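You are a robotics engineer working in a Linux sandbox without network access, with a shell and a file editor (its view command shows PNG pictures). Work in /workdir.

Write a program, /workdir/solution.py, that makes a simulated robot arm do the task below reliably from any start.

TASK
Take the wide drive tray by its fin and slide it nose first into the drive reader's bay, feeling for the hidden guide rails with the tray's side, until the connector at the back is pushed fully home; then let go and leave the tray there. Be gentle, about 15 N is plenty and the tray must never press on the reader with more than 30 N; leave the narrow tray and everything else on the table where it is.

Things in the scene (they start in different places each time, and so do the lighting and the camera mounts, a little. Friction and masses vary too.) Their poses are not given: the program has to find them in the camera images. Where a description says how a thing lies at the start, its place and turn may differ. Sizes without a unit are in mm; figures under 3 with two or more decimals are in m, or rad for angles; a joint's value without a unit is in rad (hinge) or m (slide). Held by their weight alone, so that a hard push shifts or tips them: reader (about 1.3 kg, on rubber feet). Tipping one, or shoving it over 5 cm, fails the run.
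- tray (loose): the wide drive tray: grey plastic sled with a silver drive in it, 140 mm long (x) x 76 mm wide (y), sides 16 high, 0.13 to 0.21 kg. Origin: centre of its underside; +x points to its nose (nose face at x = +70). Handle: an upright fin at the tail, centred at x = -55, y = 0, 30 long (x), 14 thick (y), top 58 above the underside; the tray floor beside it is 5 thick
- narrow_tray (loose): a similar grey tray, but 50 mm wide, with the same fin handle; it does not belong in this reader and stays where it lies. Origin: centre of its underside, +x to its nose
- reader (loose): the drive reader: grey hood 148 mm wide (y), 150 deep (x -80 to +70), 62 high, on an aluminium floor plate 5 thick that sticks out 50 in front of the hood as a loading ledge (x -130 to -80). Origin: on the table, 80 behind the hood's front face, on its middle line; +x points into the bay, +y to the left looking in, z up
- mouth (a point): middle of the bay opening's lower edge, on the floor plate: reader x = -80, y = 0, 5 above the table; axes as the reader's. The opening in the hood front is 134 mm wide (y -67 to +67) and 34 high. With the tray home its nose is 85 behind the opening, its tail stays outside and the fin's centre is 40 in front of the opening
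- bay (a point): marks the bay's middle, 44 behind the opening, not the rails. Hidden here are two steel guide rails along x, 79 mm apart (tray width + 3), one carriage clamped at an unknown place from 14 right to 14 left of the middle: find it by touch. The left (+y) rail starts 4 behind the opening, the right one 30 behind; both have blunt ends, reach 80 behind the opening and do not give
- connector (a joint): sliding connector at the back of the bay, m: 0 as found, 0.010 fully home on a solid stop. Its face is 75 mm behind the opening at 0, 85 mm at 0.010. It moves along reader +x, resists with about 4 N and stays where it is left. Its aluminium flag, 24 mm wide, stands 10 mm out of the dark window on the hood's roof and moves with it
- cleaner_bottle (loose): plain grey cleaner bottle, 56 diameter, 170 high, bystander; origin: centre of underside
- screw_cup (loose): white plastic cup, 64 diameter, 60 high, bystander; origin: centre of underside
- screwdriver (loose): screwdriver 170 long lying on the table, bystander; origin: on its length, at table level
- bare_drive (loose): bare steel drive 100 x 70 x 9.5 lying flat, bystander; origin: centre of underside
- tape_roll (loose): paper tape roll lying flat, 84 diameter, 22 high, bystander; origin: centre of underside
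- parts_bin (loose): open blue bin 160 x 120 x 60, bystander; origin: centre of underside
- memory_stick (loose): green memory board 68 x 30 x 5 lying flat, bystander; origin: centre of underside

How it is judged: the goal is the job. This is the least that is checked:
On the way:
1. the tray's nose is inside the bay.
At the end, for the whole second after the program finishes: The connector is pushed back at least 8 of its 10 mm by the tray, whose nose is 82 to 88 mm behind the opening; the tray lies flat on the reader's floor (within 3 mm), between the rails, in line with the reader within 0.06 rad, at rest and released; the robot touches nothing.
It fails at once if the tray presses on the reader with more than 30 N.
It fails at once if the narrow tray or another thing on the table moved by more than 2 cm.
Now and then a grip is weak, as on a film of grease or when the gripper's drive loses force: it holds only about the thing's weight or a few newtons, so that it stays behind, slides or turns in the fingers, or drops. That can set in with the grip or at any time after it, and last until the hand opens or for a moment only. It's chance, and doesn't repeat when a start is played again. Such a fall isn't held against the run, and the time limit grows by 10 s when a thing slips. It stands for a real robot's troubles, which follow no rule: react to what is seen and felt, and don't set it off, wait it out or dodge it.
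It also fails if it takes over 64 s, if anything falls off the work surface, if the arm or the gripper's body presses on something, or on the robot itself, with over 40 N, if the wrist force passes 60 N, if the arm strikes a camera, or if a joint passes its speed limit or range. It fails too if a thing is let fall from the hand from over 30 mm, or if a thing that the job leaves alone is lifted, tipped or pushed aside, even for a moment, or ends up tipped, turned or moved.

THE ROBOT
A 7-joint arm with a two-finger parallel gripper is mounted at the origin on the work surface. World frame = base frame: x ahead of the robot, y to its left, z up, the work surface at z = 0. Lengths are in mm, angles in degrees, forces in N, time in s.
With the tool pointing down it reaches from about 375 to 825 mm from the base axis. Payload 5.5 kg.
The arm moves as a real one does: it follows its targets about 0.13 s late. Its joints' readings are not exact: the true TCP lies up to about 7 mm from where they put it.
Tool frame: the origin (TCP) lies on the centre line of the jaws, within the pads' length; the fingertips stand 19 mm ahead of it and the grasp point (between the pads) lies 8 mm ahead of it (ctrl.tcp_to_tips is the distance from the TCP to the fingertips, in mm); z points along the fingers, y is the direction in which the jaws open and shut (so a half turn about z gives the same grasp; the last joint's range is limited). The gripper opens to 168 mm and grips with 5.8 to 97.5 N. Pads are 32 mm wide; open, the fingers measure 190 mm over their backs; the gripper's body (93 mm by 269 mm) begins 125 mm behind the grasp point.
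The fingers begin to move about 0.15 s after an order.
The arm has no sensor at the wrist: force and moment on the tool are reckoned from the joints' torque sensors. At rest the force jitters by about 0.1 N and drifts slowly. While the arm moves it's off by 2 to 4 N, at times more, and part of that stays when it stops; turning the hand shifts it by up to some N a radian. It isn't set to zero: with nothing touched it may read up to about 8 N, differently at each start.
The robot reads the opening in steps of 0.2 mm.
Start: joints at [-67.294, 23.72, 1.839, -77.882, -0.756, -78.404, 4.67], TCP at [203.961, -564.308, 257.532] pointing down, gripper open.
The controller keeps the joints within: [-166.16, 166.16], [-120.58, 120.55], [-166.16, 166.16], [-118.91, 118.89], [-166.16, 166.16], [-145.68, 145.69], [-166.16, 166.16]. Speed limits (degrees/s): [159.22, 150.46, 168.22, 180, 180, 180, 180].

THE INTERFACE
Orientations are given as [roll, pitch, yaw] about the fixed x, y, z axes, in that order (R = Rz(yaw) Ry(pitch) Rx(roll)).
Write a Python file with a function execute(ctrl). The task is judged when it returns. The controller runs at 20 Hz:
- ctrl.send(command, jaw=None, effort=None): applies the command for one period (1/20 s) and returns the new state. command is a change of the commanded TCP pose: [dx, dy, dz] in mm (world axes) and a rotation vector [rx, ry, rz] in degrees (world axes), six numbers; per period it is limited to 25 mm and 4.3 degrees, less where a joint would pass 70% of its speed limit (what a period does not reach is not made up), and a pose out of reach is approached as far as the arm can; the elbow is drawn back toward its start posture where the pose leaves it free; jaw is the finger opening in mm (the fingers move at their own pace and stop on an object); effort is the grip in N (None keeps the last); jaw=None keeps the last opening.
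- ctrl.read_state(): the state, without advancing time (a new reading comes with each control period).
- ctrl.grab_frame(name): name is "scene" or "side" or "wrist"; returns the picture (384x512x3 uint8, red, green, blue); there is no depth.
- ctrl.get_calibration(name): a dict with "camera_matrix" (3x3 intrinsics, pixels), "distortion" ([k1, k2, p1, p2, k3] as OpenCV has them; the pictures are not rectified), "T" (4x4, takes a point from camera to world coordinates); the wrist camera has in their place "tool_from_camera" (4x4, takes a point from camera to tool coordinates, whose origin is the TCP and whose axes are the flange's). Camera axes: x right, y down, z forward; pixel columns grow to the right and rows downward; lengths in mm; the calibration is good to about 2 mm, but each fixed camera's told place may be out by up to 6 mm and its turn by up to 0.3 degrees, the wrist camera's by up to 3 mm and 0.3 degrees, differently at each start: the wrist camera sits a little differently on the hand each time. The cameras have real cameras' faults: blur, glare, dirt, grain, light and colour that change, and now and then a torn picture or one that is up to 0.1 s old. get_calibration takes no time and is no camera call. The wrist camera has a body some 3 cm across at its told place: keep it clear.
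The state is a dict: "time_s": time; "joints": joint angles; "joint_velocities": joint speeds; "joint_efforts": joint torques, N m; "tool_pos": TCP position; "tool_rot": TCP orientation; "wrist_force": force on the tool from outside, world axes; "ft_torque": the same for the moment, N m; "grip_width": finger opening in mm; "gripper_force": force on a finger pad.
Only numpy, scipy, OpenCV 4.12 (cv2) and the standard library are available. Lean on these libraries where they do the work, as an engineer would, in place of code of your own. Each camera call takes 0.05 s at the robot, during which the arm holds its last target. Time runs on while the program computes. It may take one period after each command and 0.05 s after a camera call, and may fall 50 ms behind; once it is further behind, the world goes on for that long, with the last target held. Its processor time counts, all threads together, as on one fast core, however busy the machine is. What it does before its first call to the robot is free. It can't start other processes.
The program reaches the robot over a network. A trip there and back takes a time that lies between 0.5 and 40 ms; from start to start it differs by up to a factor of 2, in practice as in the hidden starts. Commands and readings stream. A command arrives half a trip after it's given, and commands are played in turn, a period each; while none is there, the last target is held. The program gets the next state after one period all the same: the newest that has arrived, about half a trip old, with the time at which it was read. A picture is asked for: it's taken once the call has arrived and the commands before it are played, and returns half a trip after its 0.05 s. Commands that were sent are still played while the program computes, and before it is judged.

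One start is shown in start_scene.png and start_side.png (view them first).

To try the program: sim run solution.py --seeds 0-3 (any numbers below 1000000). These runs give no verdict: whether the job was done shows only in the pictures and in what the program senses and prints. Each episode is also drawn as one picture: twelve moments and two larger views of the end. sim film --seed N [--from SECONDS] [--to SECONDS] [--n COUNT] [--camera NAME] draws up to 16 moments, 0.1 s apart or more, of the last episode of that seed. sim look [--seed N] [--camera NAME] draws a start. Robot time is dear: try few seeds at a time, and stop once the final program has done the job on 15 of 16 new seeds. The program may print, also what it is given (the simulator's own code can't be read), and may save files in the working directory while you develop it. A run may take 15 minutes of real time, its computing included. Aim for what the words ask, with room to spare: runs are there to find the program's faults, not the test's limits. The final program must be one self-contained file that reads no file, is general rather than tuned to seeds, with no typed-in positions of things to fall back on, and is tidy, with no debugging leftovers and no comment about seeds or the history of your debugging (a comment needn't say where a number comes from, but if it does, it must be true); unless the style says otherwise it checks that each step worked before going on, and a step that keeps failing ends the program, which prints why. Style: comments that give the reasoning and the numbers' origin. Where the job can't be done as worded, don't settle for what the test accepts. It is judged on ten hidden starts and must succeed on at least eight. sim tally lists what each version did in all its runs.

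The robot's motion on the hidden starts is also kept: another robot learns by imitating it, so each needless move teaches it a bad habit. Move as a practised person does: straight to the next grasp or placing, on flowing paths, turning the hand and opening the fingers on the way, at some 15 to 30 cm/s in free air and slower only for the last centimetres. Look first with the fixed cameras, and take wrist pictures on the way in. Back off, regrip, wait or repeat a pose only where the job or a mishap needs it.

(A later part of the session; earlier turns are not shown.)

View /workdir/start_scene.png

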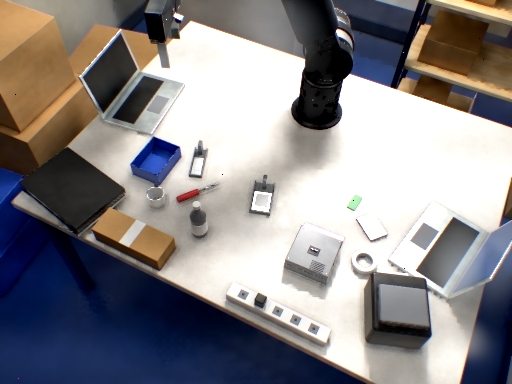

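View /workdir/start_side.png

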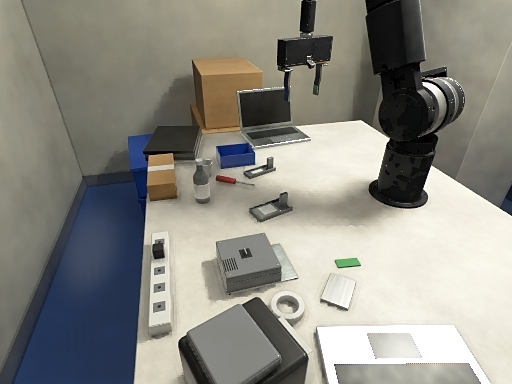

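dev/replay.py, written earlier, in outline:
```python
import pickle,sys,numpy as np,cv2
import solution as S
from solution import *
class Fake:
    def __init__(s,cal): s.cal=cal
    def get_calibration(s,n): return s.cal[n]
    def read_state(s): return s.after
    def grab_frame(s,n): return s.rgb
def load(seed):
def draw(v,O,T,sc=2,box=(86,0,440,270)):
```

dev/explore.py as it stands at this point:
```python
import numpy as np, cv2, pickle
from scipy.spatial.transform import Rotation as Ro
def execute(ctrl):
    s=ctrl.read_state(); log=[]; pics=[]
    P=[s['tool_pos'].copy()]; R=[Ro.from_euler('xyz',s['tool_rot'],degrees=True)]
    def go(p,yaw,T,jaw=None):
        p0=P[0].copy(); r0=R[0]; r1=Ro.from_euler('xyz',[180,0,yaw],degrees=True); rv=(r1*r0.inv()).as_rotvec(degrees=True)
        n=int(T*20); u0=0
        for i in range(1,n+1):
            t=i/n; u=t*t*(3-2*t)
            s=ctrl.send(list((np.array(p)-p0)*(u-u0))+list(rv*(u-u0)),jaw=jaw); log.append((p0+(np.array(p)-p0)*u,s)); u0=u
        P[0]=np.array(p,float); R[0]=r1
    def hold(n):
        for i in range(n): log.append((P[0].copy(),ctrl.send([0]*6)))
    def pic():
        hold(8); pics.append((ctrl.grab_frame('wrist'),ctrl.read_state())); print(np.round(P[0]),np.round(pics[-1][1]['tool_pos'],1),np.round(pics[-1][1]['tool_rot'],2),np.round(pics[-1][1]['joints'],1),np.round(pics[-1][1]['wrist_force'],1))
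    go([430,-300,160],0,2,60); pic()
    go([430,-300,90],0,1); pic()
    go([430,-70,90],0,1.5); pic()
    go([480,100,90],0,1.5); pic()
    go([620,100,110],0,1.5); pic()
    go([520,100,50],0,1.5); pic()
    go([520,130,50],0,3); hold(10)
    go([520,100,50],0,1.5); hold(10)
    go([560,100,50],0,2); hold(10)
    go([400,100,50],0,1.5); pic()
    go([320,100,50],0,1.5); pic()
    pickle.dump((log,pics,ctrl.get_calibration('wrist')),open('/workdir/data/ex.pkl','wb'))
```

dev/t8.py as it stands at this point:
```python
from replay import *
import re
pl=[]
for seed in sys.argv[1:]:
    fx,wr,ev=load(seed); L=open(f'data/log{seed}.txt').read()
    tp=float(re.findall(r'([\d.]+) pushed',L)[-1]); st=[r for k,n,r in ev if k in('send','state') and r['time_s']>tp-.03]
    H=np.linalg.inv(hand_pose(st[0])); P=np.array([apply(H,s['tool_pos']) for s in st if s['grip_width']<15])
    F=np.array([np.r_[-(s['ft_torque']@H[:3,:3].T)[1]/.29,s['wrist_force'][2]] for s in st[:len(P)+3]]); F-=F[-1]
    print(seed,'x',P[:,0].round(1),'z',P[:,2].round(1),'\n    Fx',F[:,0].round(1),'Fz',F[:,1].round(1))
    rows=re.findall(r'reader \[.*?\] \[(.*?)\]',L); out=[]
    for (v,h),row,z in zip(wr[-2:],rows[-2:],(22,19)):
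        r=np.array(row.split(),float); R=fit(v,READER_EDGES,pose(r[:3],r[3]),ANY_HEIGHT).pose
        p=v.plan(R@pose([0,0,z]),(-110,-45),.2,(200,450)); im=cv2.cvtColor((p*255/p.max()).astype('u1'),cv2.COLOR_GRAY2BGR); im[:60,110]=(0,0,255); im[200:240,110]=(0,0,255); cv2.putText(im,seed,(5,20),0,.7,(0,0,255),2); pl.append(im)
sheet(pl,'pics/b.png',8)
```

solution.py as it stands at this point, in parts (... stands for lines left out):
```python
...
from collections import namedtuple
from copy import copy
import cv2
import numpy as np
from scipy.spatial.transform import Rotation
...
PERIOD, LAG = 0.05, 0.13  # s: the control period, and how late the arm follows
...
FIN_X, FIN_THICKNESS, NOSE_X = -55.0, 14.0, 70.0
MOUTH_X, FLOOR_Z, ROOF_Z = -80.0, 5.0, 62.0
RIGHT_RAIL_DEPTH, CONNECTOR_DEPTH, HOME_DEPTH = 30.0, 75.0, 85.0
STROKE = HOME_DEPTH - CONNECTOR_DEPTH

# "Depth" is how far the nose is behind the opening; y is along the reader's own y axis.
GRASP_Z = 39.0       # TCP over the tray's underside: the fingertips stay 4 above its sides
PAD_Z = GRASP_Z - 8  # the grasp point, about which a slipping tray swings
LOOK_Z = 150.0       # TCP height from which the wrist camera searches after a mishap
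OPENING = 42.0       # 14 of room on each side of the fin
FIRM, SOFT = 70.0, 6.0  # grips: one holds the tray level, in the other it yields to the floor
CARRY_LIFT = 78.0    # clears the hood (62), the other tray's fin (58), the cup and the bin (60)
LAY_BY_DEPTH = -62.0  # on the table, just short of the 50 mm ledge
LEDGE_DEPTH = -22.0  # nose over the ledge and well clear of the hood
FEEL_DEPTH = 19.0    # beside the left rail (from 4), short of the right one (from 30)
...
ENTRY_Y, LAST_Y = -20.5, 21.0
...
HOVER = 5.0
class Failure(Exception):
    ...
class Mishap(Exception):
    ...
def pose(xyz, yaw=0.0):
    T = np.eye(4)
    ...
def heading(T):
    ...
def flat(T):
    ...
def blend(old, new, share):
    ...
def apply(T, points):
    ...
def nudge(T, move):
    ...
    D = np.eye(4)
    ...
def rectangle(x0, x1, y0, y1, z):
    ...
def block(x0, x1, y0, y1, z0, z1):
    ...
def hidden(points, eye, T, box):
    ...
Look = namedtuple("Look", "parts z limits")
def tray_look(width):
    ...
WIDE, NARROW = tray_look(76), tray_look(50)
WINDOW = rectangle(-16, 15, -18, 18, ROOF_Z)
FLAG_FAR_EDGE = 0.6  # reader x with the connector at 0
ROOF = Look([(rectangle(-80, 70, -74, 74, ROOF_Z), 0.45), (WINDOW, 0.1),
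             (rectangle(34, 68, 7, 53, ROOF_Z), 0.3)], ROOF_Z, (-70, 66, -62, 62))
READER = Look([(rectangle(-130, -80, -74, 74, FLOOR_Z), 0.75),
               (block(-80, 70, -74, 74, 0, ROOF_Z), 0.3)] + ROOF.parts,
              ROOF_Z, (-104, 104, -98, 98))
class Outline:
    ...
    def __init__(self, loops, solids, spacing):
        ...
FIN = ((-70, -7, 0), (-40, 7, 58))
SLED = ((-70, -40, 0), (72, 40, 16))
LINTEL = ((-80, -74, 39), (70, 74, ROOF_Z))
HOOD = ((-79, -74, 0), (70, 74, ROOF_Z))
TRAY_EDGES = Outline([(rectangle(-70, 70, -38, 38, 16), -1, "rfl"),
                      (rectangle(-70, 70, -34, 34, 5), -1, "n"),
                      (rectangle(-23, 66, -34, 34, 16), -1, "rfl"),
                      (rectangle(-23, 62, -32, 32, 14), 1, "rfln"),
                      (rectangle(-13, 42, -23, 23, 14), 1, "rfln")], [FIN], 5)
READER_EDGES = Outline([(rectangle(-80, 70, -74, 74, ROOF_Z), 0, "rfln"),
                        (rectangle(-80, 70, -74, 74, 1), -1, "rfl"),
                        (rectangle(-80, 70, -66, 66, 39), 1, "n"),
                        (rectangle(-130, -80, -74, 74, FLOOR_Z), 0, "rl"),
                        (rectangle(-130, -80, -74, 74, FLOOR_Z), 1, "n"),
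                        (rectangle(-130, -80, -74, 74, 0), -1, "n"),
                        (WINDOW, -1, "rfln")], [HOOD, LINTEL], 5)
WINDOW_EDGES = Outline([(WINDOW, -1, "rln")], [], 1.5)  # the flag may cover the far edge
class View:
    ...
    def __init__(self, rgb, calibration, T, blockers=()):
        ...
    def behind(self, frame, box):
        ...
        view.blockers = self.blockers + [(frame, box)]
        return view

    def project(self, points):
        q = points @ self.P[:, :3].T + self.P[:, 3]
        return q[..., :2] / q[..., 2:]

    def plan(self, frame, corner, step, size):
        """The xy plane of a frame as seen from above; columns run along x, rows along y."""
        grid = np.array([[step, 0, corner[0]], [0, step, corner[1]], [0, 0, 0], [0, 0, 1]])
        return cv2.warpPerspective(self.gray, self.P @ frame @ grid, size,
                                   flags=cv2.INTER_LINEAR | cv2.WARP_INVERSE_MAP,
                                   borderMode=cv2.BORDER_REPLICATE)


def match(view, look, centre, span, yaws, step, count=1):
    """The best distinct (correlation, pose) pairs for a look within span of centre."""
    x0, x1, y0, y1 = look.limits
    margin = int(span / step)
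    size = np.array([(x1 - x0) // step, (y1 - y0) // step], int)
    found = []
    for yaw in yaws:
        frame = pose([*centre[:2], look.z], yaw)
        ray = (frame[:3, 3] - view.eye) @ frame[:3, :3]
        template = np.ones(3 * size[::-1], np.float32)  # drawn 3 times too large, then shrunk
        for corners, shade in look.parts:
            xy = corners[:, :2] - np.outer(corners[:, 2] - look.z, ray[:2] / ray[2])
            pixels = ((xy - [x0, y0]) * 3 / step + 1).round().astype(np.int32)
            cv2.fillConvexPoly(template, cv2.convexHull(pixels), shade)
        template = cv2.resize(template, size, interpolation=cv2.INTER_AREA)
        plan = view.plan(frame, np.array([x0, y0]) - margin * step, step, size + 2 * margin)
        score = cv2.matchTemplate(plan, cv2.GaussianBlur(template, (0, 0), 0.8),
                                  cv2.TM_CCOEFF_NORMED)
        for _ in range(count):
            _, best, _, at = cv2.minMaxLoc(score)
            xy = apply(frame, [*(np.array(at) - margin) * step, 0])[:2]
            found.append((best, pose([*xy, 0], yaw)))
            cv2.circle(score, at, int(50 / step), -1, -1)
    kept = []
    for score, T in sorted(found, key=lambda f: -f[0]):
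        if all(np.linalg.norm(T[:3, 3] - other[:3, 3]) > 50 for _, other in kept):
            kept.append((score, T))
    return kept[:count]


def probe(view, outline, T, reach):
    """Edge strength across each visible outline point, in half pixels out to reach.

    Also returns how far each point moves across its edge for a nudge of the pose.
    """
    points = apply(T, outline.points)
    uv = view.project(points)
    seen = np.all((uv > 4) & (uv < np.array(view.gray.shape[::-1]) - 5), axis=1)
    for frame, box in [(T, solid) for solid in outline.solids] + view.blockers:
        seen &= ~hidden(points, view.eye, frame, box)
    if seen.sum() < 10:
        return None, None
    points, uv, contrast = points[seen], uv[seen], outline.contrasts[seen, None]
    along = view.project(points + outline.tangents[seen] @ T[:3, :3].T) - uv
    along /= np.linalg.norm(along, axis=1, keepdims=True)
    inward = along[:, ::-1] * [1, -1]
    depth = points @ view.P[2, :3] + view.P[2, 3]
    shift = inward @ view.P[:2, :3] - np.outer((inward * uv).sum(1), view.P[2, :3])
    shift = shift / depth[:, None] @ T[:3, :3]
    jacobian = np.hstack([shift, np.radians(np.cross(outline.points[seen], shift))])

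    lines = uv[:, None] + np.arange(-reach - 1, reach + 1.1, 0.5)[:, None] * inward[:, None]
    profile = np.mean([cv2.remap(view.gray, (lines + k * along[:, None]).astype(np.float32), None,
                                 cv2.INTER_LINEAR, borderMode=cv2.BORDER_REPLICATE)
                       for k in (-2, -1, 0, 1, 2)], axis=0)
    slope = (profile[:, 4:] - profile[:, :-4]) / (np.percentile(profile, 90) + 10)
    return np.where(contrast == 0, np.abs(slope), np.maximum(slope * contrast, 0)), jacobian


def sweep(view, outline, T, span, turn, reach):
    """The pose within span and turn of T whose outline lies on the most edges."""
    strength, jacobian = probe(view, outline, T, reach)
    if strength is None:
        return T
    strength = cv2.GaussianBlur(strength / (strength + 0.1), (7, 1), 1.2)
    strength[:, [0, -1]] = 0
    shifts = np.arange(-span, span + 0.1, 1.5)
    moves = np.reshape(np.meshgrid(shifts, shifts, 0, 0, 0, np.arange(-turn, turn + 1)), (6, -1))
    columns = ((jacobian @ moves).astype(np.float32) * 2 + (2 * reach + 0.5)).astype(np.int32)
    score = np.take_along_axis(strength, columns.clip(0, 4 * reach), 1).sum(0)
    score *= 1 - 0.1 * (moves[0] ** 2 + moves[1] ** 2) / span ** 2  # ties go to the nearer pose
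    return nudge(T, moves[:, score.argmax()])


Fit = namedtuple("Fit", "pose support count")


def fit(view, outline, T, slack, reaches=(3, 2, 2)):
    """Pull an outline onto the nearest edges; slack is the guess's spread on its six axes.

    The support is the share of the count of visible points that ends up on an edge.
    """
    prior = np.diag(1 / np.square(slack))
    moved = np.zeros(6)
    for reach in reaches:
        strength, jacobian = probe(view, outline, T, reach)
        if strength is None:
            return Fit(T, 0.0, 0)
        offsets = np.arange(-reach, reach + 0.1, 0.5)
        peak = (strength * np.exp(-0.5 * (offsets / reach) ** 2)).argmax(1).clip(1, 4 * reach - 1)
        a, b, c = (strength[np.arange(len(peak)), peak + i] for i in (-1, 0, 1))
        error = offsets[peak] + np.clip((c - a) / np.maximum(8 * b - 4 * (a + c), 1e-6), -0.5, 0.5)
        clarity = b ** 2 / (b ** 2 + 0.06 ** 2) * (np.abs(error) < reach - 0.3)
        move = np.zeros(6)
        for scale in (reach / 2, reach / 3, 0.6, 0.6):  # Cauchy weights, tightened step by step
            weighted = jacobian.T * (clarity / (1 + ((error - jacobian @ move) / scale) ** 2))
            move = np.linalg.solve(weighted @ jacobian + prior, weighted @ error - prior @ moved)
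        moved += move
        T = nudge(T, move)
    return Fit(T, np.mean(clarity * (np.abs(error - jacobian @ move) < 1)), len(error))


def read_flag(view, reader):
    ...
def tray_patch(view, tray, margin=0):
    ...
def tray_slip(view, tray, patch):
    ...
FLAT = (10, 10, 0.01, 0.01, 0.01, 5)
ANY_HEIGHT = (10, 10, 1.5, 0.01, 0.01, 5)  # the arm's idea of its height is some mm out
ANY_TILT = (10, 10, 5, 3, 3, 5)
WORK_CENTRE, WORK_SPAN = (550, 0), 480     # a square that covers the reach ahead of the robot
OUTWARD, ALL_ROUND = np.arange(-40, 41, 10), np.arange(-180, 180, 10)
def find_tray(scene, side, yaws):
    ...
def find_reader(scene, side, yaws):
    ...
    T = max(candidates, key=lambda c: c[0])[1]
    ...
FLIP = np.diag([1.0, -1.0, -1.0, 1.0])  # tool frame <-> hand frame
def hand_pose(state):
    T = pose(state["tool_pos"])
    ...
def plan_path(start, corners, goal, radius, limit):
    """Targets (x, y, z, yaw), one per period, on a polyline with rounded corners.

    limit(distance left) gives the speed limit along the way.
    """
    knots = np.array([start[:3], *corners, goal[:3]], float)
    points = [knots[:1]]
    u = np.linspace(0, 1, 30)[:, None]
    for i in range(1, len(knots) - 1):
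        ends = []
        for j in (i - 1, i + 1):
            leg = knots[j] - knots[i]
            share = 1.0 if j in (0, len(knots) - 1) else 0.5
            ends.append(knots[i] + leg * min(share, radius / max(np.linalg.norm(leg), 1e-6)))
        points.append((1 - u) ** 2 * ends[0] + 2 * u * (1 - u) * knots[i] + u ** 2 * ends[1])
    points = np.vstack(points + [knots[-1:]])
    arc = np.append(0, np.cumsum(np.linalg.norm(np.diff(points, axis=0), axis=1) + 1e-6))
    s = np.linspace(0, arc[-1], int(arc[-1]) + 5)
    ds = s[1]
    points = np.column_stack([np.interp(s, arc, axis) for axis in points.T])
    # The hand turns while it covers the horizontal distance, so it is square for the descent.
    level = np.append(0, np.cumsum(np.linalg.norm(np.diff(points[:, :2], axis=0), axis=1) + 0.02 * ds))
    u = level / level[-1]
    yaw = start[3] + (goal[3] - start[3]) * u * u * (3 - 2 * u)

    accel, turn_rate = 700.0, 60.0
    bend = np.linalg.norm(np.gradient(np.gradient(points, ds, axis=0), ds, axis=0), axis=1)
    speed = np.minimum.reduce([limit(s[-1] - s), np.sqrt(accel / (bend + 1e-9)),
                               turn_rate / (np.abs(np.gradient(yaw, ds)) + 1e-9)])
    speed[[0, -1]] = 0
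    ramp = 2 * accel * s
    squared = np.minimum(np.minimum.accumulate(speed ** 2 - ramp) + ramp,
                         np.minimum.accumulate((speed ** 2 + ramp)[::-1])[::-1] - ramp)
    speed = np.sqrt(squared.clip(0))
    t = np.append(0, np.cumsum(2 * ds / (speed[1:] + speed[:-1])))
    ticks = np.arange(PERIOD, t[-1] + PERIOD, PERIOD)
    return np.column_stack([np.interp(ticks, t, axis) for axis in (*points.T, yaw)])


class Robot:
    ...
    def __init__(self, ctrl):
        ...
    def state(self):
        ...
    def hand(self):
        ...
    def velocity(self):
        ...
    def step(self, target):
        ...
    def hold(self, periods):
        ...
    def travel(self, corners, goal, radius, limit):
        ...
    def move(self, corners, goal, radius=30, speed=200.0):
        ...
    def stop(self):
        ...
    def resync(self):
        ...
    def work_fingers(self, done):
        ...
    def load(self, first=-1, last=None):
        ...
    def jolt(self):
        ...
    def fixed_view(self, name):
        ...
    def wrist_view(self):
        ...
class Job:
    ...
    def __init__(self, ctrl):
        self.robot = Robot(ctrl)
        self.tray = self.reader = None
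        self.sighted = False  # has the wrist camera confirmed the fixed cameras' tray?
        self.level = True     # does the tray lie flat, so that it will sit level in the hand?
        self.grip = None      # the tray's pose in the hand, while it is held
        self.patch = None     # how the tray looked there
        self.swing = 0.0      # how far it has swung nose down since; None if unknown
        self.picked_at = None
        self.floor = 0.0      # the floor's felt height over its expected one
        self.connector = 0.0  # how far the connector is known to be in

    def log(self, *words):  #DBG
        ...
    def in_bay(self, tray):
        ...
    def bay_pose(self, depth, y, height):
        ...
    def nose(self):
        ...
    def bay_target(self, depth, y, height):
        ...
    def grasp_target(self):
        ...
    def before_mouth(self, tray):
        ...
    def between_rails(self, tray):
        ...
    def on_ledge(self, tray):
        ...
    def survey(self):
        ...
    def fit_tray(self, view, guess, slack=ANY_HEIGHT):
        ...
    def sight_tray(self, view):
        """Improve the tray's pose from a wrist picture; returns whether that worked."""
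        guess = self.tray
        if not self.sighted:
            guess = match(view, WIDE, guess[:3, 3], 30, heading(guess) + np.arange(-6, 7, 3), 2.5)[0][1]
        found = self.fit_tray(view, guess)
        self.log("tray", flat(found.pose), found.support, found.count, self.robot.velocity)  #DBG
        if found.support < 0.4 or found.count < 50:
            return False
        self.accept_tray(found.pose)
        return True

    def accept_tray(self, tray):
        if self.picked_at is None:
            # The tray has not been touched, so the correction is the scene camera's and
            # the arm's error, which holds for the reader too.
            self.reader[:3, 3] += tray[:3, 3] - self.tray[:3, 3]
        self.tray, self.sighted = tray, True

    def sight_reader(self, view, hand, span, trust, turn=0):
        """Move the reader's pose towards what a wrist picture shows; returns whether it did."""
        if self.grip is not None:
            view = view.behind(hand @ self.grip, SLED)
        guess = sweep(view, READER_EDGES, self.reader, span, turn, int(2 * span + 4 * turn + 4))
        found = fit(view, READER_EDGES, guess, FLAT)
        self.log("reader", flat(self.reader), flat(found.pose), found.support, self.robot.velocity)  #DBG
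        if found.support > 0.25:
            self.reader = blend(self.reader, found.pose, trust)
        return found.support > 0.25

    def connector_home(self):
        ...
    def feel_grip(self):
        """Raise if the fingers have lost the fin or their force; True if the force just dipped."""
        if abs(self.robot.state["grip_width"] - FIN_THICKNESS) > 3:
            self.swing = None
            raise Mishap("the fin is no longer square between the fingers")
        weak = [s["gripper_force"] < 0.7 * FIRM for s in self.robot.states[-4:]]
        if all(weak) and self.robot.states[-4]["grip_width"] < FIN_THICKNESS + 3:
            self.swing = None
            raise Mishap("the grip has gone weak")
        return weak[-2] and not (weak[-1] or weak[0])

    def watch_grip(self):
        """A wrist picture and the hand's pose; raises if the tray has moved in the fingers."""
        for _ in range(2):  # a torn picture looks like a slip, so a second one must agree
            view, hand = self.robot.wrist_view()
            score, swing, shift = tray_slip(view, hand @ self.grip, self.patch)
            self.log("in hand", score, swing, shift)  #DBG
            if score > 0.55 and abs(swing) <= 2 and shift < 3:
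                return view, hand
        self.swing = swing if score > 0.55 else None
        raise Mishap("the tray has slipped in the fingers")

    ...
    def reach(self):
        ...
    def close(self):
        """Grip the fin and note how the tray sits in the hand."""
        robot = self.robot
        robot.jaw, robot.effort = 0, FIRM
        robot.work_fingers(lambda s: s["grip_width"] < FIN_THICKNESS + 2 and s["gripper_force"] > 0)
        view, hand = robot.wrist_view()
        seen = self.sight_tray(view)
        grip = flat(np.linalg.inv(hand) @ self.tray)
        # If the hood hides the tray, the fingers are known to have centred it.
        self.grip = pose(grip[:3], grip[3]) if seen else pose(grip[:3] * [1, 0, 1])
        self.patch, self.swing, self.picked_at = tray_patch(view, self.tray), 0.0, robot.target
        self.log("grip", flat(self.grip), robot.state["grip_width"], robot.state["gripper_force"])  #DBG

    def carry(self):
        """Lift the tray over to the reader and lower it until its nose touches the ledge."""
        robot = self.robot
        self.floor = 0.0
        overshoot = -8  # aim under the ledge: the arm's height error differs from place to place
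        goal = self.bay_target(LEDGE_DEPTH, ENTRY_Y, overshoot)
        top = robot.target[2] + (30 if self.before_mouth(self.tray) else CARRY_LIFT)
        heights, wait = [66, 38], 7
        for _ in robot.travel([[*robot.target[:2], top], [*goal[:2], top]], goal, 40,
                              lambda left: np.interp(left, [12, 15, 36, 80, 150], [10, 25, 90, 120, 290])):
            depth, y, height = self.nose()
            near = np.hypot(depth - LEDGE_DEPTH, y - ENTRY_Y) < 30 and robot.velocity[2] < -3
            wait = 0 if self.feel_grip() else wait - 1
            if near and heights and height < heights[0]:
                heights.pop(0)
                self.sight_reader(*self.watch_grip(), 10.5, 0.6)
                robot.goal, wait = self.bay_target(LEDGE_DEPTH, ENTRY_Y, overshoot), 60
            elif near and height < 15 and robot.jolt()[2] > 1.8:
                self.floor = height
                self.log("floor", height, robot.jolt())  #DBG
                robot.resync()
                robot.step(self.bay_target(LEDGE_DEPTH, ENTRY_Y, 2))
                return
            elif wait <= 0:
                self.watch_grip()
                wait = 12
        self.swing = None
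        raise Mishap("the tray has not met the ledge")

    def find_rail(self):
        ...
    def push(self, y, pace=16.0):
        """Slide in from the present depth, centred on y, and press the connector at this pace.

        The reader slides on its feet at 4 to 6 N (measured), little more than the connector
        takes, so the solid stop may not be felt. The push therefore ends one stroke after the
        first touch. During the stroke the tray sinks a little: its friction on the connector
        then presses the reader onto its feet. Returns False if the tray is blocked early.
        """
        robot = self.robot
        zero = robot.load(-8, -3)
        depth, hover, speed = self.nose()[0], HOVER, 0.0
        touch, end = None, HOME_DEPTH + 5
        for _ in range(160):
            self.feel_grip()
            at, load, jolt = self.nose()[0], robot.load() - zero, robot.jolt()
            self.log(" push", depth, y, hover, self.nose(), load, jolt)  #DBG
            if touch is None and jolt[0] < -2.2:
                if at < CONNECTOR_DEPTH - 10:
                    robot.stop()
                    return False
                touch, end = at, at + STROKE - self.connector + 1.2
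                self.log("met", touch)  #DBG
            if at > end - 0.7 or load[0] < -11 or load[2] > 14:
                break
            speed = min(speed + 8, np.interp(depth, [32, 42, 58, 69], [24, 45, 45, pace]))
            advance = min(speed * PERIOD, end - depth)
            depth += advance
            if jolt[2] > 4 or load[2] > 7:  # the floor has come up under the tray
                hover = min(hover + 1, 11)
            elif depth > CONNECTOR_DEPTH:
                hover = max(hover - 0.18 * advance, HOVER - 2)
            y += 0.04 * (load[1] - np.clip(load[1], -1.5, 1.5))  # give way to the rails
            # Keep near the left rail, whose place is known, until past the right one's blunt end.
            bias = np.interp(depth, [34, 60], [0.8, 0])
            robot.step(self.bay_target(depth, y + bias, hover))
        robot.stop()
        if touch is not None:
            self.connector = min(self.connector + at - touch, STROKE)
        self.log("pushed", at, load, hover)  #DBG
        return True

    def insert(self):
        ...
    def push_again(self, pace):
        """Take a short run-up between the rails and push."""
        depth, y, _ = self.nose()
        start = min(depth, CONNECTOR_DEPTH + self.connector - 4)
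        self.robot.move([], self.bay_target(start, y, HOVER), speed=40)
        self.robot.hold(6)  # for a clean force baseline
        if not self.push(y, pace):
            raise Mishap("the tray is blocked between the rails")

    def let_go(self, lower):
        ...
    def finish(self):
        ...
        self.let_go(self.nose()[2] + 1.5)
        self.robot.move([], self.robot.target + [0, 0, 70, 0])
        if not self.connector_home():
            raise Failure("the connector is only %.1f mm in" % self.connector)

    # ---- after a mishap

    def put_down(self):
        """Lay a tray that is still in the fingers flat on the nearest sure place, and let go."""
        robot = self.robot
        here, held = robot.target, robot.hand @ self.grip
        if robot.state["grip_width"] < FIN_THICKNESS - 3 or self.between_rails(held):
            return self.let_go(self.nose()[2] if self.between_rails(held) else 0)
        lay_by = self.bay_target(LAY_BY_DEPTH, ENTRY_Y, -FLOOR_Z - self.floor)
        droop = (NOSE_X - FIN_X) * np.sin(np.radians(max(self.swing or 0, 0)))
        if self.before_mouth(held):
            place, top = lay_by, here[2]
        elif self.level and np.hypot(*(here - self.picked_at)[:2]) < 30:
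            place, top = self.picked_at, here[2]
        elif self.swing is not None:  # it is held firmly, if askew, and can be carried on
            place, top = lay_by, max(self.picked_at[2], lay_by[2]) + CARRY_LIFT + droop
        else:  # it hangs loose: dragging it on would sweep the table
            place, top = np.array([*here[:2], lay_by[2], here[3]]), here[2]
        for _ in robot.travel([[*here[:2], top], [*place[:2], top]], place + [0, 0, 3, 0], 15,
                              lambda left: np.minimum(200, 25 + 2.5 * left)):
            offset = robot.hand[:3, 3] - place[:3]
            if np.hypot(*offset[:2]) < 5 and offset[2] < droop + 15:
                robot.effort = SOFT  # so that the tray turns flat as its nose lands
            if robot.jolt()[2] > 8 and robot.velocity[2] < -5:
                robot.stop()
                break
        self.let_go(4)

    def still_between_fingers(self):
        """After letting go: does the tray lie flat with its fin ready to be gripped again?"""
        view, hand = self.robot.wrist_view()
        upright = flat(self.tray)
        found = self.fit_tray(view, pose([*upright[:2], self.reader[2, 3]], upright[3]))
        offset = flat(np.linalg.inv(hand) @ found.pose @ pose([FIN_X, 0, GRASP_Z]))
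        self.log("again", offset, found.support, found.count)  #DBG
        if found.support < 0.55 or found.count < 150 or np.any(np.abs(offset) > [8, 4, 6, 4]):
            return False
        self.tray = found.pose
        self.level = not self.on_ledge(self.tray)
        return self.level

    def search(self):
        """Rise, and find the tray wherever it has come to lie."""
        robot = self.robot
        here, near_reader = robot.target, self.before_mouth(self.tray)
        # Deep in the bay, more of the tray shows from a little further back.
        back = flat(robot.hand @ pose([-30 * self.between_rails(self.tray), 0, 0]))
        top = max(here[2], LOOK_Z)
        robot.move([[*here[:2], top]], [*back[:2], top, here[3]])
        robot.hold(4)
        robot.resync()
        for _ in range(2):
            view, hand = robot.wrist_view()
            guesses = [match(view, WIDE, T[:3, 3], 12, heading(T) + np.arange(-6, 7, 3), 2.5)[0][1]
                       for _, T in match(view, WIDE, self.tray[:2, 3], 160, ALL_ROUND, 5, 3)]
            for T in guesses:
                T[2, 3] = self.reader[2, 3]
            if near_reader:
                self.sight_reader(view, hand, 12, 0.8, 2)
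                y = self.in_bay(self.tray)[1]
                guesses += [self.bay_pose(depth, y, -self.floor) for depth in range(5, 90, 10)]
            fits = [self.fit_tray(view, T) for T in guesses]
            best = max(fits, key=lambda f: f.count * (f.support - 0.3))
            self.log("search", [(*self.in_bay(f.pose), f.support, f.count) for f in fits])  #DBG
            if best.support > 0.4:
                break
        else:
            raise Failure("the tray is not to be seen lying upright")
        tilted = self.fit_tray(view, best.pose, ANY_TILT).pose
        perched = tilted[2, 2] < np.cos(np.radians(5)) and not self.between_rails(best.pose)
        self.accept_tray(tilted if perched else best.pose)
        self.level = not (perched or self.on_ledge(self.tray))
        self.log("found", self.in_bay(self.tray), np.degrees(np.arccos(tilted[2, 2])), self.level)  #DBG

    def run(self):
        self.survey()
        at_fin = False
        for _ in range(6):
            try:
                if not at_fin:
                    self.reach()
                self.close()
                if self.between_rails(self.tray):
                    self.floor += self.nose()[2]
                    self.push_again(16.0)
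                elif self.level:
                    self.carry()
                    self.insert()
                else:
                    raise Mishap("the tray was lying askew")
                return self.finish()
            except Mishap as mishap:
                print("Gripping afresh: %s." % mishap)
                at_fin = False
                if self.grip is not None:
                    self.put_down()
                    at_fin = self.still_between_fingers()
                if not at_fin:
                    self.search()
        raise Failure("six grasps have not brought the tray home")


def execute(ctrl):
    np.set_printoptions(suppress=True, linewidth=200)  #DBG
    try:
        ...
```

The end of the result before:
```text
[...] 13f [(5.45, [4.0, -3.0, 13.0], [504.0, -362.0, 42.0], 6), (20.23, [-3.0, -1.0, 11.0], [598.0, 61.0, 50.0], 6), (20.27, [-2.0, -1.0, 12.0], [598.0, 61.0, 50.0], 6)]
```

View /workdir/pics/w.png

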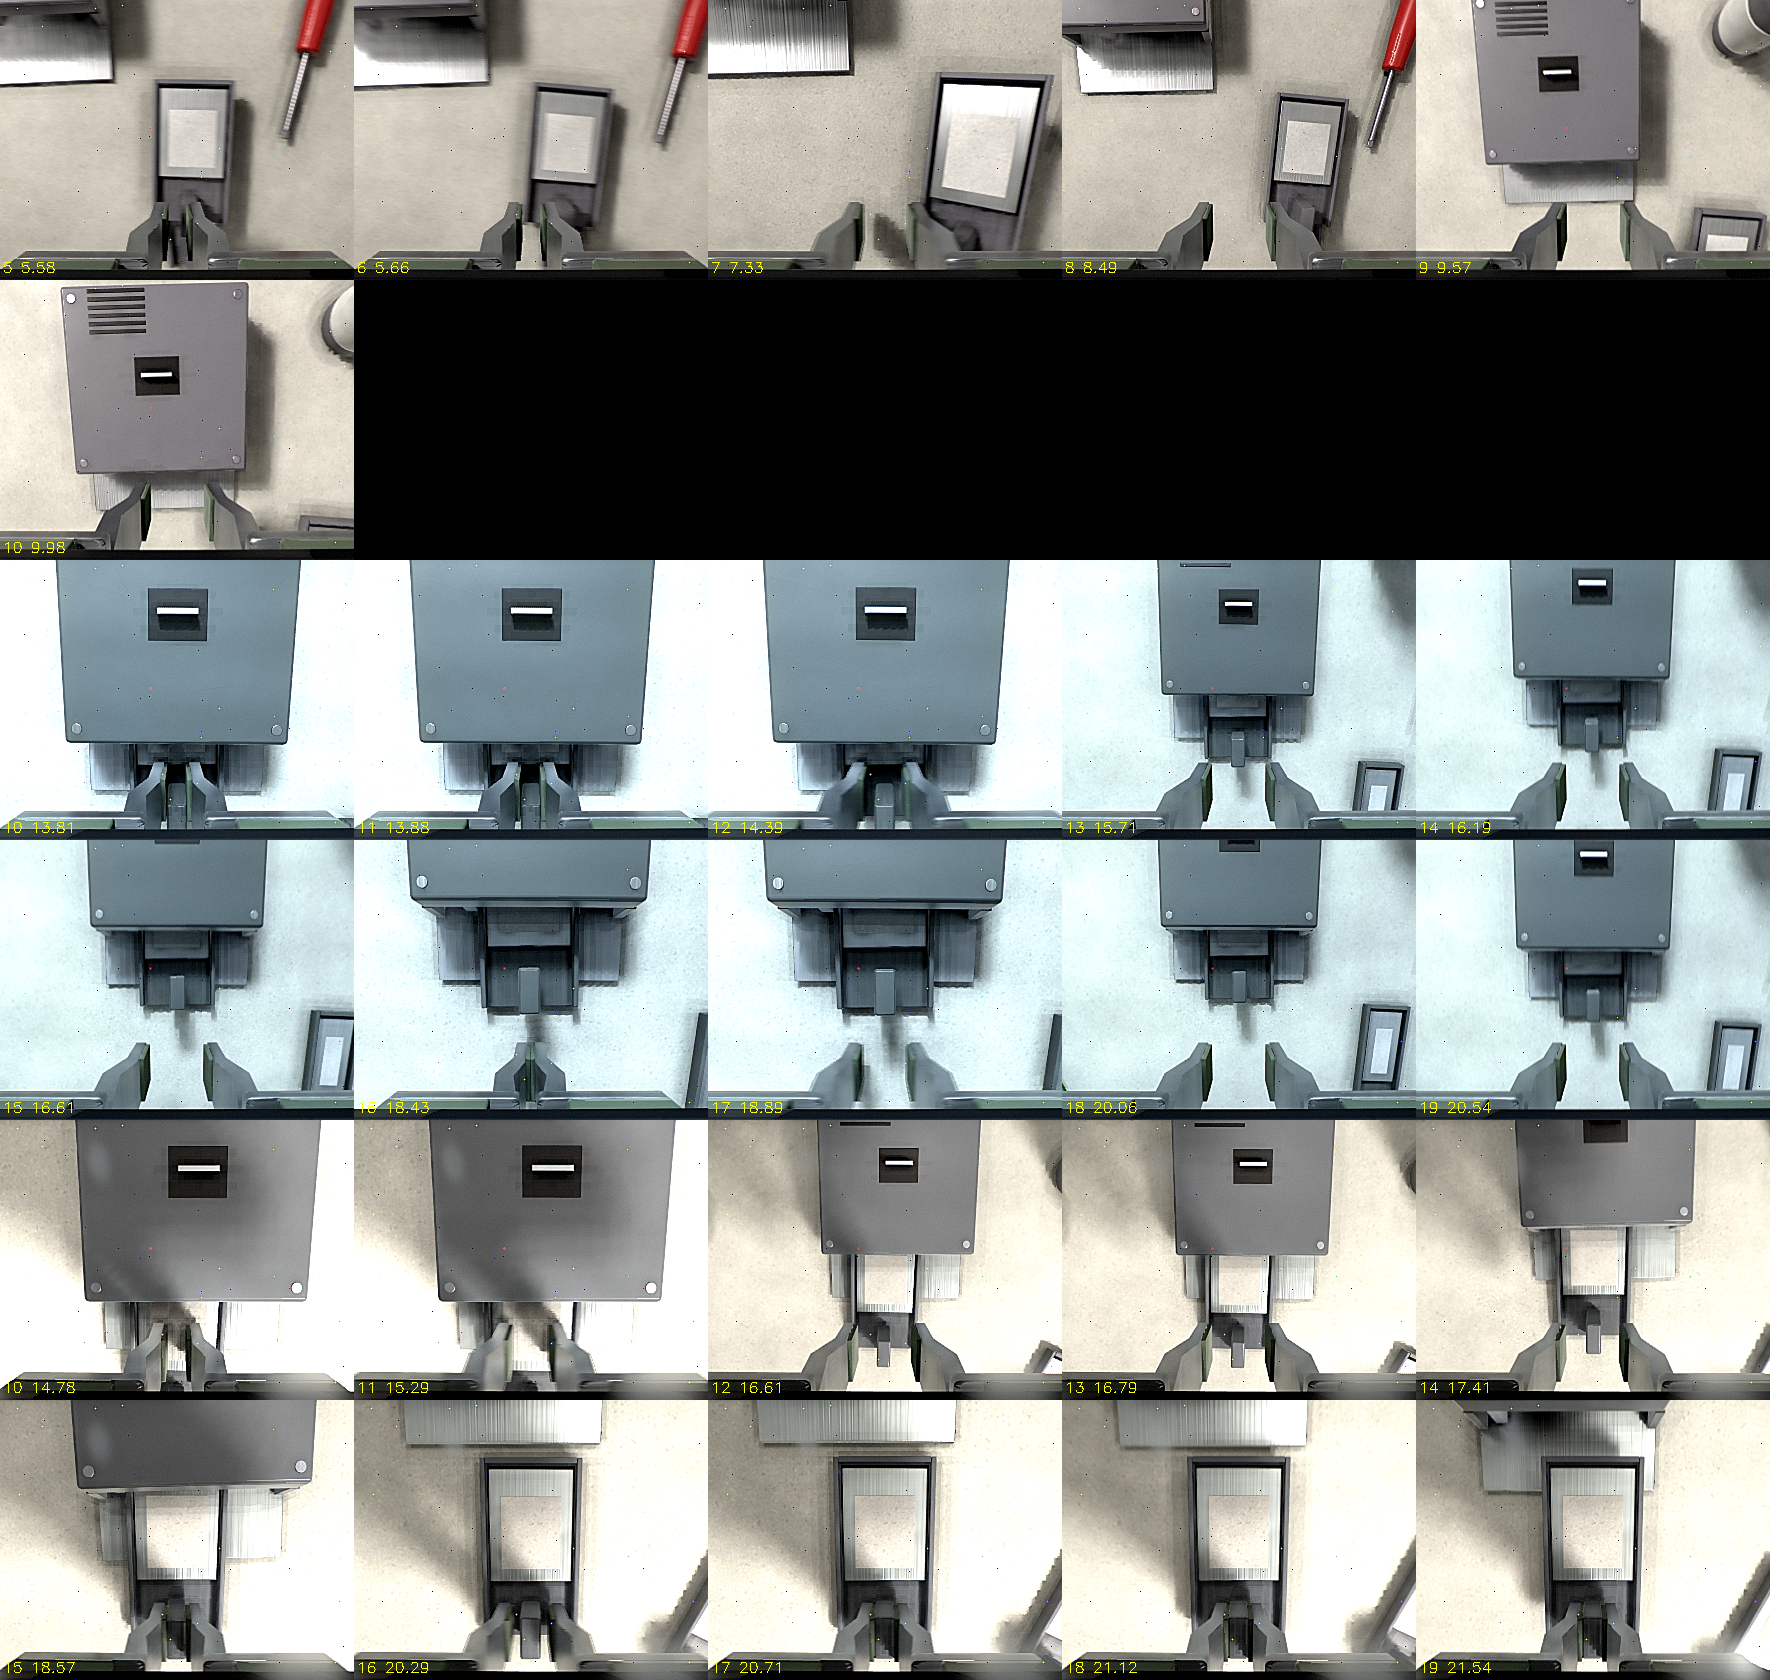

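```bash
cd /workdir; python - <<'E'
s=open('solution.py').read()
def rep(a,b):
    global s
    assert s.count(a)==1,(a,s.count(a)); s=s.replace(a,b)
def between(a,b,new):
    global s
    i=s.index(a); j=s.index(b,i); s=s[:i]+new+s[j:]
# match: only places that are in the picture
rep('''        for _ in range(count):
            _, best, _, at = cv2.minMaxLoc(score)
''','''        # Only places that lie well inside the picture count.
        inside = np.zeros_like(view.gray)
        inside[25:view.clear_rows - 25, 25:-25] = 1
        score *= view.plan(frame, (-margin * step,) * 2, step, score.shape[::-1], inside)
        for _ in range(count):
            _, best, _, at = cv2.minMaxLoc(score)
''')
rep('''        # Only places that lie well inside the picture count.
        inside = np.zeros_like(view.gray)
        inside[25:view.clear_rows - 25, 25:-25] = 1
''','')
rep('''    found = []
    for yaw in yaws:
''','''    inside = np.zeros_like(view.gray)  # only places well inside the picture count
    inside[30:-30, 30:-30] = 1
    found = []
    for yaw in yaws:
''')
rep("def plan(self, frame, corner, step, size):","def plan(self, frame, corner, step, size, image=None):")
rep('''        return cv2.warpPerspective(self.gray, self.P @ frame @ grid, size,
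''','''        image = self.gray if image is None else image
        return cv2.warpPerspective(image, self.P @ frame @ grid, size,
''')
# fit: which points found an edge
rep('''    Also returns how far each point moves across its edge for a nudge of the pose.''','''    Also returns how far each point moves across its edge for a nudge of the pose, and
    which of the outline's points are the visible ones.''')
rep("        return None, None\n","        return None, None, seen\n")
rep("np.maximum(slope * contrast, 0)), jacobian","np.maximum(slope * contrast, 0)), jacobian, seen")
rep('''    strength, jacobian = probe(view, outline, T, reach)
    if strength is None:
        return T
''','''    strength, jacobian, _ = probe(view, outline, T, reach)
    if strength is None:
        return T
''')
rep("        strength, jacobian = probe(","        strength, jacobian, seen = probe(")
rep('namedtuple("Fit", "pose support count")','namedtuple("Fit", "pose count support weakest")')
rep("Fit(T, 0.0, 0)","Fit(T, 0, 0.0, 0.0)")
rep('''    The support is the share of the count of visible points that ends up on an edge.''','''    Of the count of visible points, support is the share that ends up on an edge; weakest is
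    that share for the worst of three groups: the left edges, the right ones and those across.''')
rep("    return Fit(T, np.mean(clarity * (np.abs(error - jacobian @ move) < 1)), len(error))",'''    on_edge = clarity * (np.abs(error - jacobian @ move) < 1)
    group = outline.tangents[seen, 0].round()
    return Fit(T, len(error), on_edge.mean(), min(on_edge[group == g].mean() for g in set(group)))''')
rep("found.support < 0.4 or found.count < 50:","found.weakest < 0.3 or found.count < 50:  # on the narrow tray one side finds no edges")
rep("flat(found.pose), found.support, found.count, self.robot.velocity)","flat(found.pose), found.support, found.weakest, found.count, self.robot.velocity)")
between("    def accept_tray","    def sight_reader","")
rep('''        self.accept_tray(found.pose)
        return True
''','''        if self.picked_at is None:
            # The tray has not been touched, so the correction is the scene camera's and
            # the arm's error, which holds for the reader too.
            self.reader[:3, 3] += found.pose[:3, 3] - self.tray[:3, 3]
        self.tray, self.sighted = found.pose, True
        return True
''')
# swing is measured when needed
rep("        self.swing = 0.0      # how far it has swung nose down since; None if unknown\n","")
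s=s.replace("            self.swing = None\n","").replace("        self.swing = None\n","")
rep("        self.swing = swing if score > 0.55 else None\n","")
rep("self.patch, self.swing, self.picked_at = tray_patch(view, self.tray), 0.0, robot.target","self.patch, self.picked_at = tray_patch(view, self.tray), robot.target")
rep('''                self.floor = height
                self.log("floor", height, robot.jolt())  #DBG
                robot.resync()
                robot.step(self.bay_target(LEDGE_DEPTH, ENTRY_Y, 2))
                return
''','''                self.log("floor", height, robot.jolt())  #DBG
                robot.resync()
                robot.step(self.bay_target(LEDGE_DEPTH, ENTRY_Y, height + 2))
                if height > 3:  # so early a touch suggests a drooping nose
                    self.watch_grip()
                self.floor = height
                return
''')
rep('''        for _ in range(160):
''','''        patience = 6  # periods for the arm to catch up with the end of the push
        while patience:
''')
rep('''            depth += advance
''','''            depth += advance
            patience -= advance <= 0
''')
rep('''        self.robot.move([], self.bay_target(start, y, HOVER), speed=40)
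''','''        self.robot.move([], self.bay_target(depth, y, HOVER))  # off the floor before moving along it
        self.robot.move([], self.bay_target(start, y, HOVER))
''')
between("    def put_down","    def run(self)",'''    def put_down(self):
        """Lay a tray that is still in the fingers flat on the nearest sure place, and let go."""
        robot = self.robot
        robot.hold(2)
        held = robot.hand @ self.grip
        if robot.state["grip_width"] < FIN_THICKNESS - 3:
            return self.let_go(0)
        if self.between_rails(held):
            return self.let_go(self.nose()[2])
        view, hand = robot.wrist_view()
        score, swing, _ = tray_slip(view, hand @ self.grip, self.patch)
        firm = score > 0.55 and swing < 25
        droop = (NOSE_X - FIN_X) * np.sin(np.radians(max(swing, 0))) if firm else 40
        self.log("put down", score, swing, self.nose())  #DBG
        here = robot.target
        lay_by = self.bay_target(LAY_BY_DEPTH, ENTRY_Y, -FLOOR_Z - self.floor)
        if self.before_mouth(held):
            place, top = lay_by, here[2] + 6 * (self.nose()[2] < 20)
            robot.move([], [*here[:2], top, here[3]])  # off the floor before moving along it
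        elif self.level and np.hypot(*(here - self.picked_at)[:2]) < 30:
            place, top = self.picked_at, here[2]
        elif firm:  # askew, but it can be carried on
            place, top = lay_by, max(self.picked_at[2], lay_by[2]) + CARRY_LIFT + droop
        else:  # it hangs loose: dragging it on would sweep the table
            place, top = np.array([*here[:2], lay_by[2], here[3]]), here[2]
        for _ in robot.travel([[*here[:2], top], [*place[:2], top]], place + [0, 0, 3, 0], 15,
                              lambda left: np.minimum(220, 25 + 3 * left)):
            offset = robot.hand[:3, 3] - place[:3]
            if np.hypot(*offset[:2]) < 8 and offset[2] < droop + 25:
                robot.effort = SOFT  # so that the tray turns flat as its nose lands
            landed = robot.jolt()[2] > 8 and robot.velocity[2] < -5
            if landed or robot.state["grip_width"] < FIN_THICKNESS - 3:
                robot.stop()
                return self.let_go(0)
        self.let_go(4)

    def regain_fin(self):
        """If the tray just let go of lies flat with its fin at the fingers, line up on it."""
        view, hand = self.robot.wrist_view()
        x, y, _, yaw = flat(self.tray)
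        found = self.fit_tray(view, pose([x, y, self.reader[2, 3]], yaw))
        offset = np.abs(flat(np.linalg.inv(hand) @ found.pose @ pose([FIN_X, 0, GRASP_Z])))
        self.log("again", offset, found.support, found.weakest, found.count)  #DBG
        if (found.weakest < 0.4 or found.count < 150 or np.any(offset > [12, 8, 20, 6])
                or self.on_ledge(found.pose)):
            return False
        self.tray, self.level = found.pose, True
        if np.any(offset > [6, 4, 4, 3]):
            self.robot.move([], self.grasp_target(), speed=60)
        return True

    def tray_candidates(self, view):
        """Fits of the tray wherever it may lie in a wrist picture."""
        guesses = [match(view, WIDE, T[:3, 3], 12, heading(T) + np.arange(-6, 7, 3), 2.5)[0][1]
                   for _, T in match(view, WIDE, self.tray[:2, 3], 180, ALL_ROUND, 5, 5)]
        for T in guesses:
            T[2, 3] = self.reader[2, 3]
        fits = [found for found in (self.fit_tray(view, T) for T in guesses) if found.count > 150]
        if self.before_mouth(self.tray):  # half hidden in the bay it matches no template
            y = self.in_bay(self.tray)[1]
            fits += [self.fit_tray(view, self.bay_pose(depth, y, -self.floor))
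                     for depth in range(2, 90, 8)]
        self.log("search", [(*self.in_bay(f.pose), f.support, f.weakest, f.count) for f in fits])  #DBG
        return [found for found in fits if found.weakest > 0.3 and found.count > 50]

    def search(self):
        """Rise, and find the tray wherever it has come to lie."""
        robot = self.robot
        here = robot.target
        # Deep in the bay, more of the tray shows from a little further back.
        back = flat(robot.hand @ pose([-30 * self.between_rails(self.tray), 0, 0]))
        top = max(here[2], LOOK_Z)
        for _ in robot.travel([[*here[:2], top]], [*back[:2], top, here[3]], 30, lambda left: 250):
            if robot.hand[2, 3] > 85:
                robot.jaw = 120  # out of the picture
        robot.hold(6)
        robot.resync()
        if self.between_rails(self.tray):
            self.connector_home()
        for _ in range(2):
            view, _ = robot.wrist_view()
            fits = self.tray_candidates(view)
            if fits:
                break
        else:
            self.tray = find_tray(robot.fixed_view("scene"), robot.fixed_view("side"), ALL_ROUND)
            self.sighted, self.level = False, True
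            if self.tray is None:
                raise Failure("the wide tray is not to be seen lying upright")
            return
        best = max(fits, key=lambda found: found.support + found.weakest).pose
        tilted = self.fit_tray(view, best, ANY_TILT).pose
        perched = tilted[2, 2] < np.cos(np.radians(5)) and not self.before_mouth(best)
        self.tray, self.sighted = tilted if perched else best, True
        self.level = not (perched or self.on_ledge(best))
        self.log("found", self.in_bay(self.tray), np.degrees(np.arccos(tilted[2, 2])), self.level)  #DBG

''')
rep("self.still_between_fingers()","self.regain_fin()")
rep("speed = np.minimum.reduce([limit(s[-1] - s), np.sqrt(accel / (bend + 1e-9)),\n                               turn_rate / (np.abs(np.gradient(yaw, ds)) + 1e-9)])","speed = np.minimum(np.sqrt(accel / (bend + 1e-9)), turn_rate / (np.abs(np.gradient(yaw, ds)) + 1e-9))\n    speed = np.minimum(speed, limit(s[-1] - s))")
rep("LOOK_Z = 150.0 ","LOOK_Z = 165.0 ")
open('solution.py','w').write(s)
E
cat > dev/t9.py <<'E'
from replay import *
import re,time
# narrow-tray rejection
log,pics,c=pickle.load(open('data/ex.pkl','rb')); v=View(pics[2][0],c,hand_pose(pics[2][1])@FLIP@c['tool_from_camera'])
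for dy in (-13,0,13):
    f=fit(v,TRAY_EDGES,sweep(v,TRAY_EDGES,pose([459,-68+dy,3],6),6,2,12),ANY_HEIGHT); print('narrow',flat(f.pose),f[1:])
for seed in (0,1,2,4,5,6,7,8,9,10,11,12,13,14,15):
    fx,wr,ev=load(seed); L=open(f'data/log{seed}.txt').read(); r=np.array(re.findall(r'\d tray \[(.*?)\]',L)[1].split(),float)
    print(seed,[round(float(fit(v,TRAY_EDGES,sweep(v,TRAY_EDGES,pose(r[:3],r[3]),6,2,12),ANY_HEIGHT).weakest),2) for v,h in wr[:3]],end=' ')
print()
for seed,i,T,R in (('3a',8,pose([520,-20,3],0),pose([712,90,3],2)),('7b',13,None,None),('7b',18,None,None),('8c',12,None,None),('13f',-9,None,None)):
    fx,wr,ev=load(seed); L=open(f'data/log{seed}.txt').read()
    j=Job.__new__(Job); j.floor=0; j.log=lambda *a:print(np.round(a[1],2))
    if R is None:
        r=np.array(re.findall(r'reader \[.*?\] \[(.*?)\]',L)[3].split(),float); R=pose(r[:3],r[3]); j.reader=R; T=j.bay_pose(85,dict(b=1,c=11,f=-12)[seed[-1]],0)
        ts=np.array([v.state['time_s'] for v,h in wr]); 
        if i<0: i=np.argmin(abs(ts-16.83))
    j.reader=R; j.tray=T; t=time.process_time(); f=j.tray_candidates(wr[i][0]); print(seed,j.in_bay(max(f,key=lambda f:f.support+f.weakest).pose) if f else None,time.process_time()-t)
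E
python dev/t9.py
```

```text
narrow [458.08 -79.12   1.51   5.6 ] (226, np.float64(0.4979555682981603), np.float64(0.0597718371967006))
narrow [456.44 -62.64   0.6    6.07] (225, np.float64(0.432935773593764), np.float64(0.15261687929492668))
narrow [455.53 -53.09   1.25   5.57] (225, np.float64(0.433034750548258), np.float64(0.12988469980125078))
0 [0.46, 0.45, 0.45] 1 [0.61, 0.73, 0.85] 2 [0.66, 0.66, 0.68] 4 [0.71, 0.7, 0.87] 5 [0.69, 0.71, 0.71] 6 [0.7, 0.65, 0.79] 7 [0.61, 0.66, 0.6] 8 [0.63, 0.67, 0.48] 9 [0.62, 0.63, 0.77] 10 [0.5, 0.71, 0.67] 11 [0.79, 0.88, 0.84] 12 [0.69, 0.67, 0.73] 13 [0.61, 0.63, 0.57] 14 [0.84, 0.93, 0.95] 15 [0.57, 0.59, 0.56] 
[[ -89.72 -128.59   -5.02   84.18    0.27    0.03  226.  ]
 [ -53.02 -383.48   -4.79 -105.59    0.11    0.05  173.  ]
 [-101.52   44.88   -5.2  -178.54    0.1     0.08  204.  ]]
3a None 0.10031945199999992
[[  -2.37 -132.42   -4.67  132.      0.06    0.02  223.  ]
 [   6.18   -0.3     0.7     0.02    0.63    0.55  119.  ]
 [  11.85   -0.09    0.57    0.38    0.6     0.55  112.  ]
 [  21.37   -0.15    0.5     0.17    0.55    0.34  120.  ]
 [  21.53   -0.15    0.47    0.17    0.56    0.35  120.  ]
 [  31.41    0.02    0.33    0.31    0.52    0.2   117.  ]
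 [  41.25    0.09    0.04    0.31    0.52    0.22  105.  ]
 [  50.21    0.15   -0.16    0.33    0.5     0.1    97.  ]
 [  58.29    0.54   -0.33    0.58    0.6     0.43   85.  ]
 [  68.58    0.3    -0.16    0.32    0.77    0.64   73.  ]
 [  68.58    0.24   -0.16    0.29    0.77    0.62   73.  ]
 [  85.38    5.59    1.03    0.77    0.5     0.1    50.  ]]
7b [68.58  0.3  -0.16  0.32] 0.1655171150000001
[[ 20.93 174.34  -5.09   4.66   0.02   0.   214.  ]
 [  5.78   0.39   0.71   0.12   0.44   0.38 192.  ]
 [ 11.69   0.54   0.44   0.28   0.46   0.41 164.  ]
 [ 16.71   0.61   0.62   0.35   0.44   0.24 160.  ]
 [ 22.5    0.62   0.7    0.37   0.43   0.25 156.  ]
 [ 34.2    0.98   0.27   0.67   0.34   0.03 145.  ]
 [ 39.03   1.13   0.04   0.77   0.38   0.11 137.  ]
 [ 48.54   0.76  -0.02   0.34   0.4    0.17 122.  ]
 [ 58.44   0.87  -0.62   0.4    0.5    0.37 105.  ]
 [ 68.26   1.29   0.1    0.62   0.62   0.57  89.  ]
 [ 68.26  -3.06   1.23   0.47   0.56   0.42  89.  ]
 [ 85.1   -3.63   0.47   0.15   0.52   0.29  62.  ]]
7b [68.26  1.29  0.1   0.62] 0.17645947400000006
[[  6.05  10.43   0.95  -1.18   0.62   0.5  122.  ]
 [  6.93  10.54   0.8   -0.98   0.64   0.6  124.  ]
 [ 17.11  10.19   0.98  -1.16   0.63   0.51 123.  ]
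 [ 26.41  10.1    0.56  -1.1    0.72   0.62 133.  ]
 [ 36.4    9.82   1.16  -1.17   0.6    0.36 113.  ]
 [ 36.41   9.83   1.16  -1.16   0.6    0.36 113.  ]
 [ 52.65   9.3    1.13  -1.33   0.48   0.06  92.  ]
 [ 55.76   9.23   1.06  -1.33   0.45   0.04  89.  ]
 [ 64.51  15.41   0.67   3.62   0.46   0.03  78.  ]
 [ 75.23  15.56   0.48   3.45   0.39   0.05  74.  ]
 [ 84.92  14.44  -0.16   2.8    0.38   0.07  50.  ]]
8c [26.41 10.1   0.56 -1.1 ] 0.16437818899999979
[[ -25.42 -150.03   -4.63  -92.34    0.19    0.1   199.  ]
 [   6.95   -9.55    0.96   -0.04    0.46    0.33  129.  ]
 [  10.81   -9.69    0.8    -0.36    0.42    0.3   128.  ]
 [  18.8    -9.57    1.     -0.11    0.42    0.23  126.  ]
 [  26.88   -9.49    1.13   -0.      0.49    0.35  134.  ]
 [  31.92  -13.24    0.93    0.15    0.4     0.26  119.  ]
 [  39.12  -12.98    1.03    0.4     0.39    0.12  109.  ]
 [  53.91  -12.34    0.86    0.83    0.46    0.33   92.  ]
 [  53.94  -12.36    0.86    0.82    0.46    0.33   92.  ]
 [  70.92  -12.73    0.78    0.46    0.51    0.4    81.  ]
 [  80.31  -12.62    0.65    0.48    0.78    0.43   68.  ]
 [  80.31  -12.61    0.64    0.48    0.78    0.43   68.  ]]
13f [ 80.31 -12.61   0.64   0.48] 0.172346224
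```

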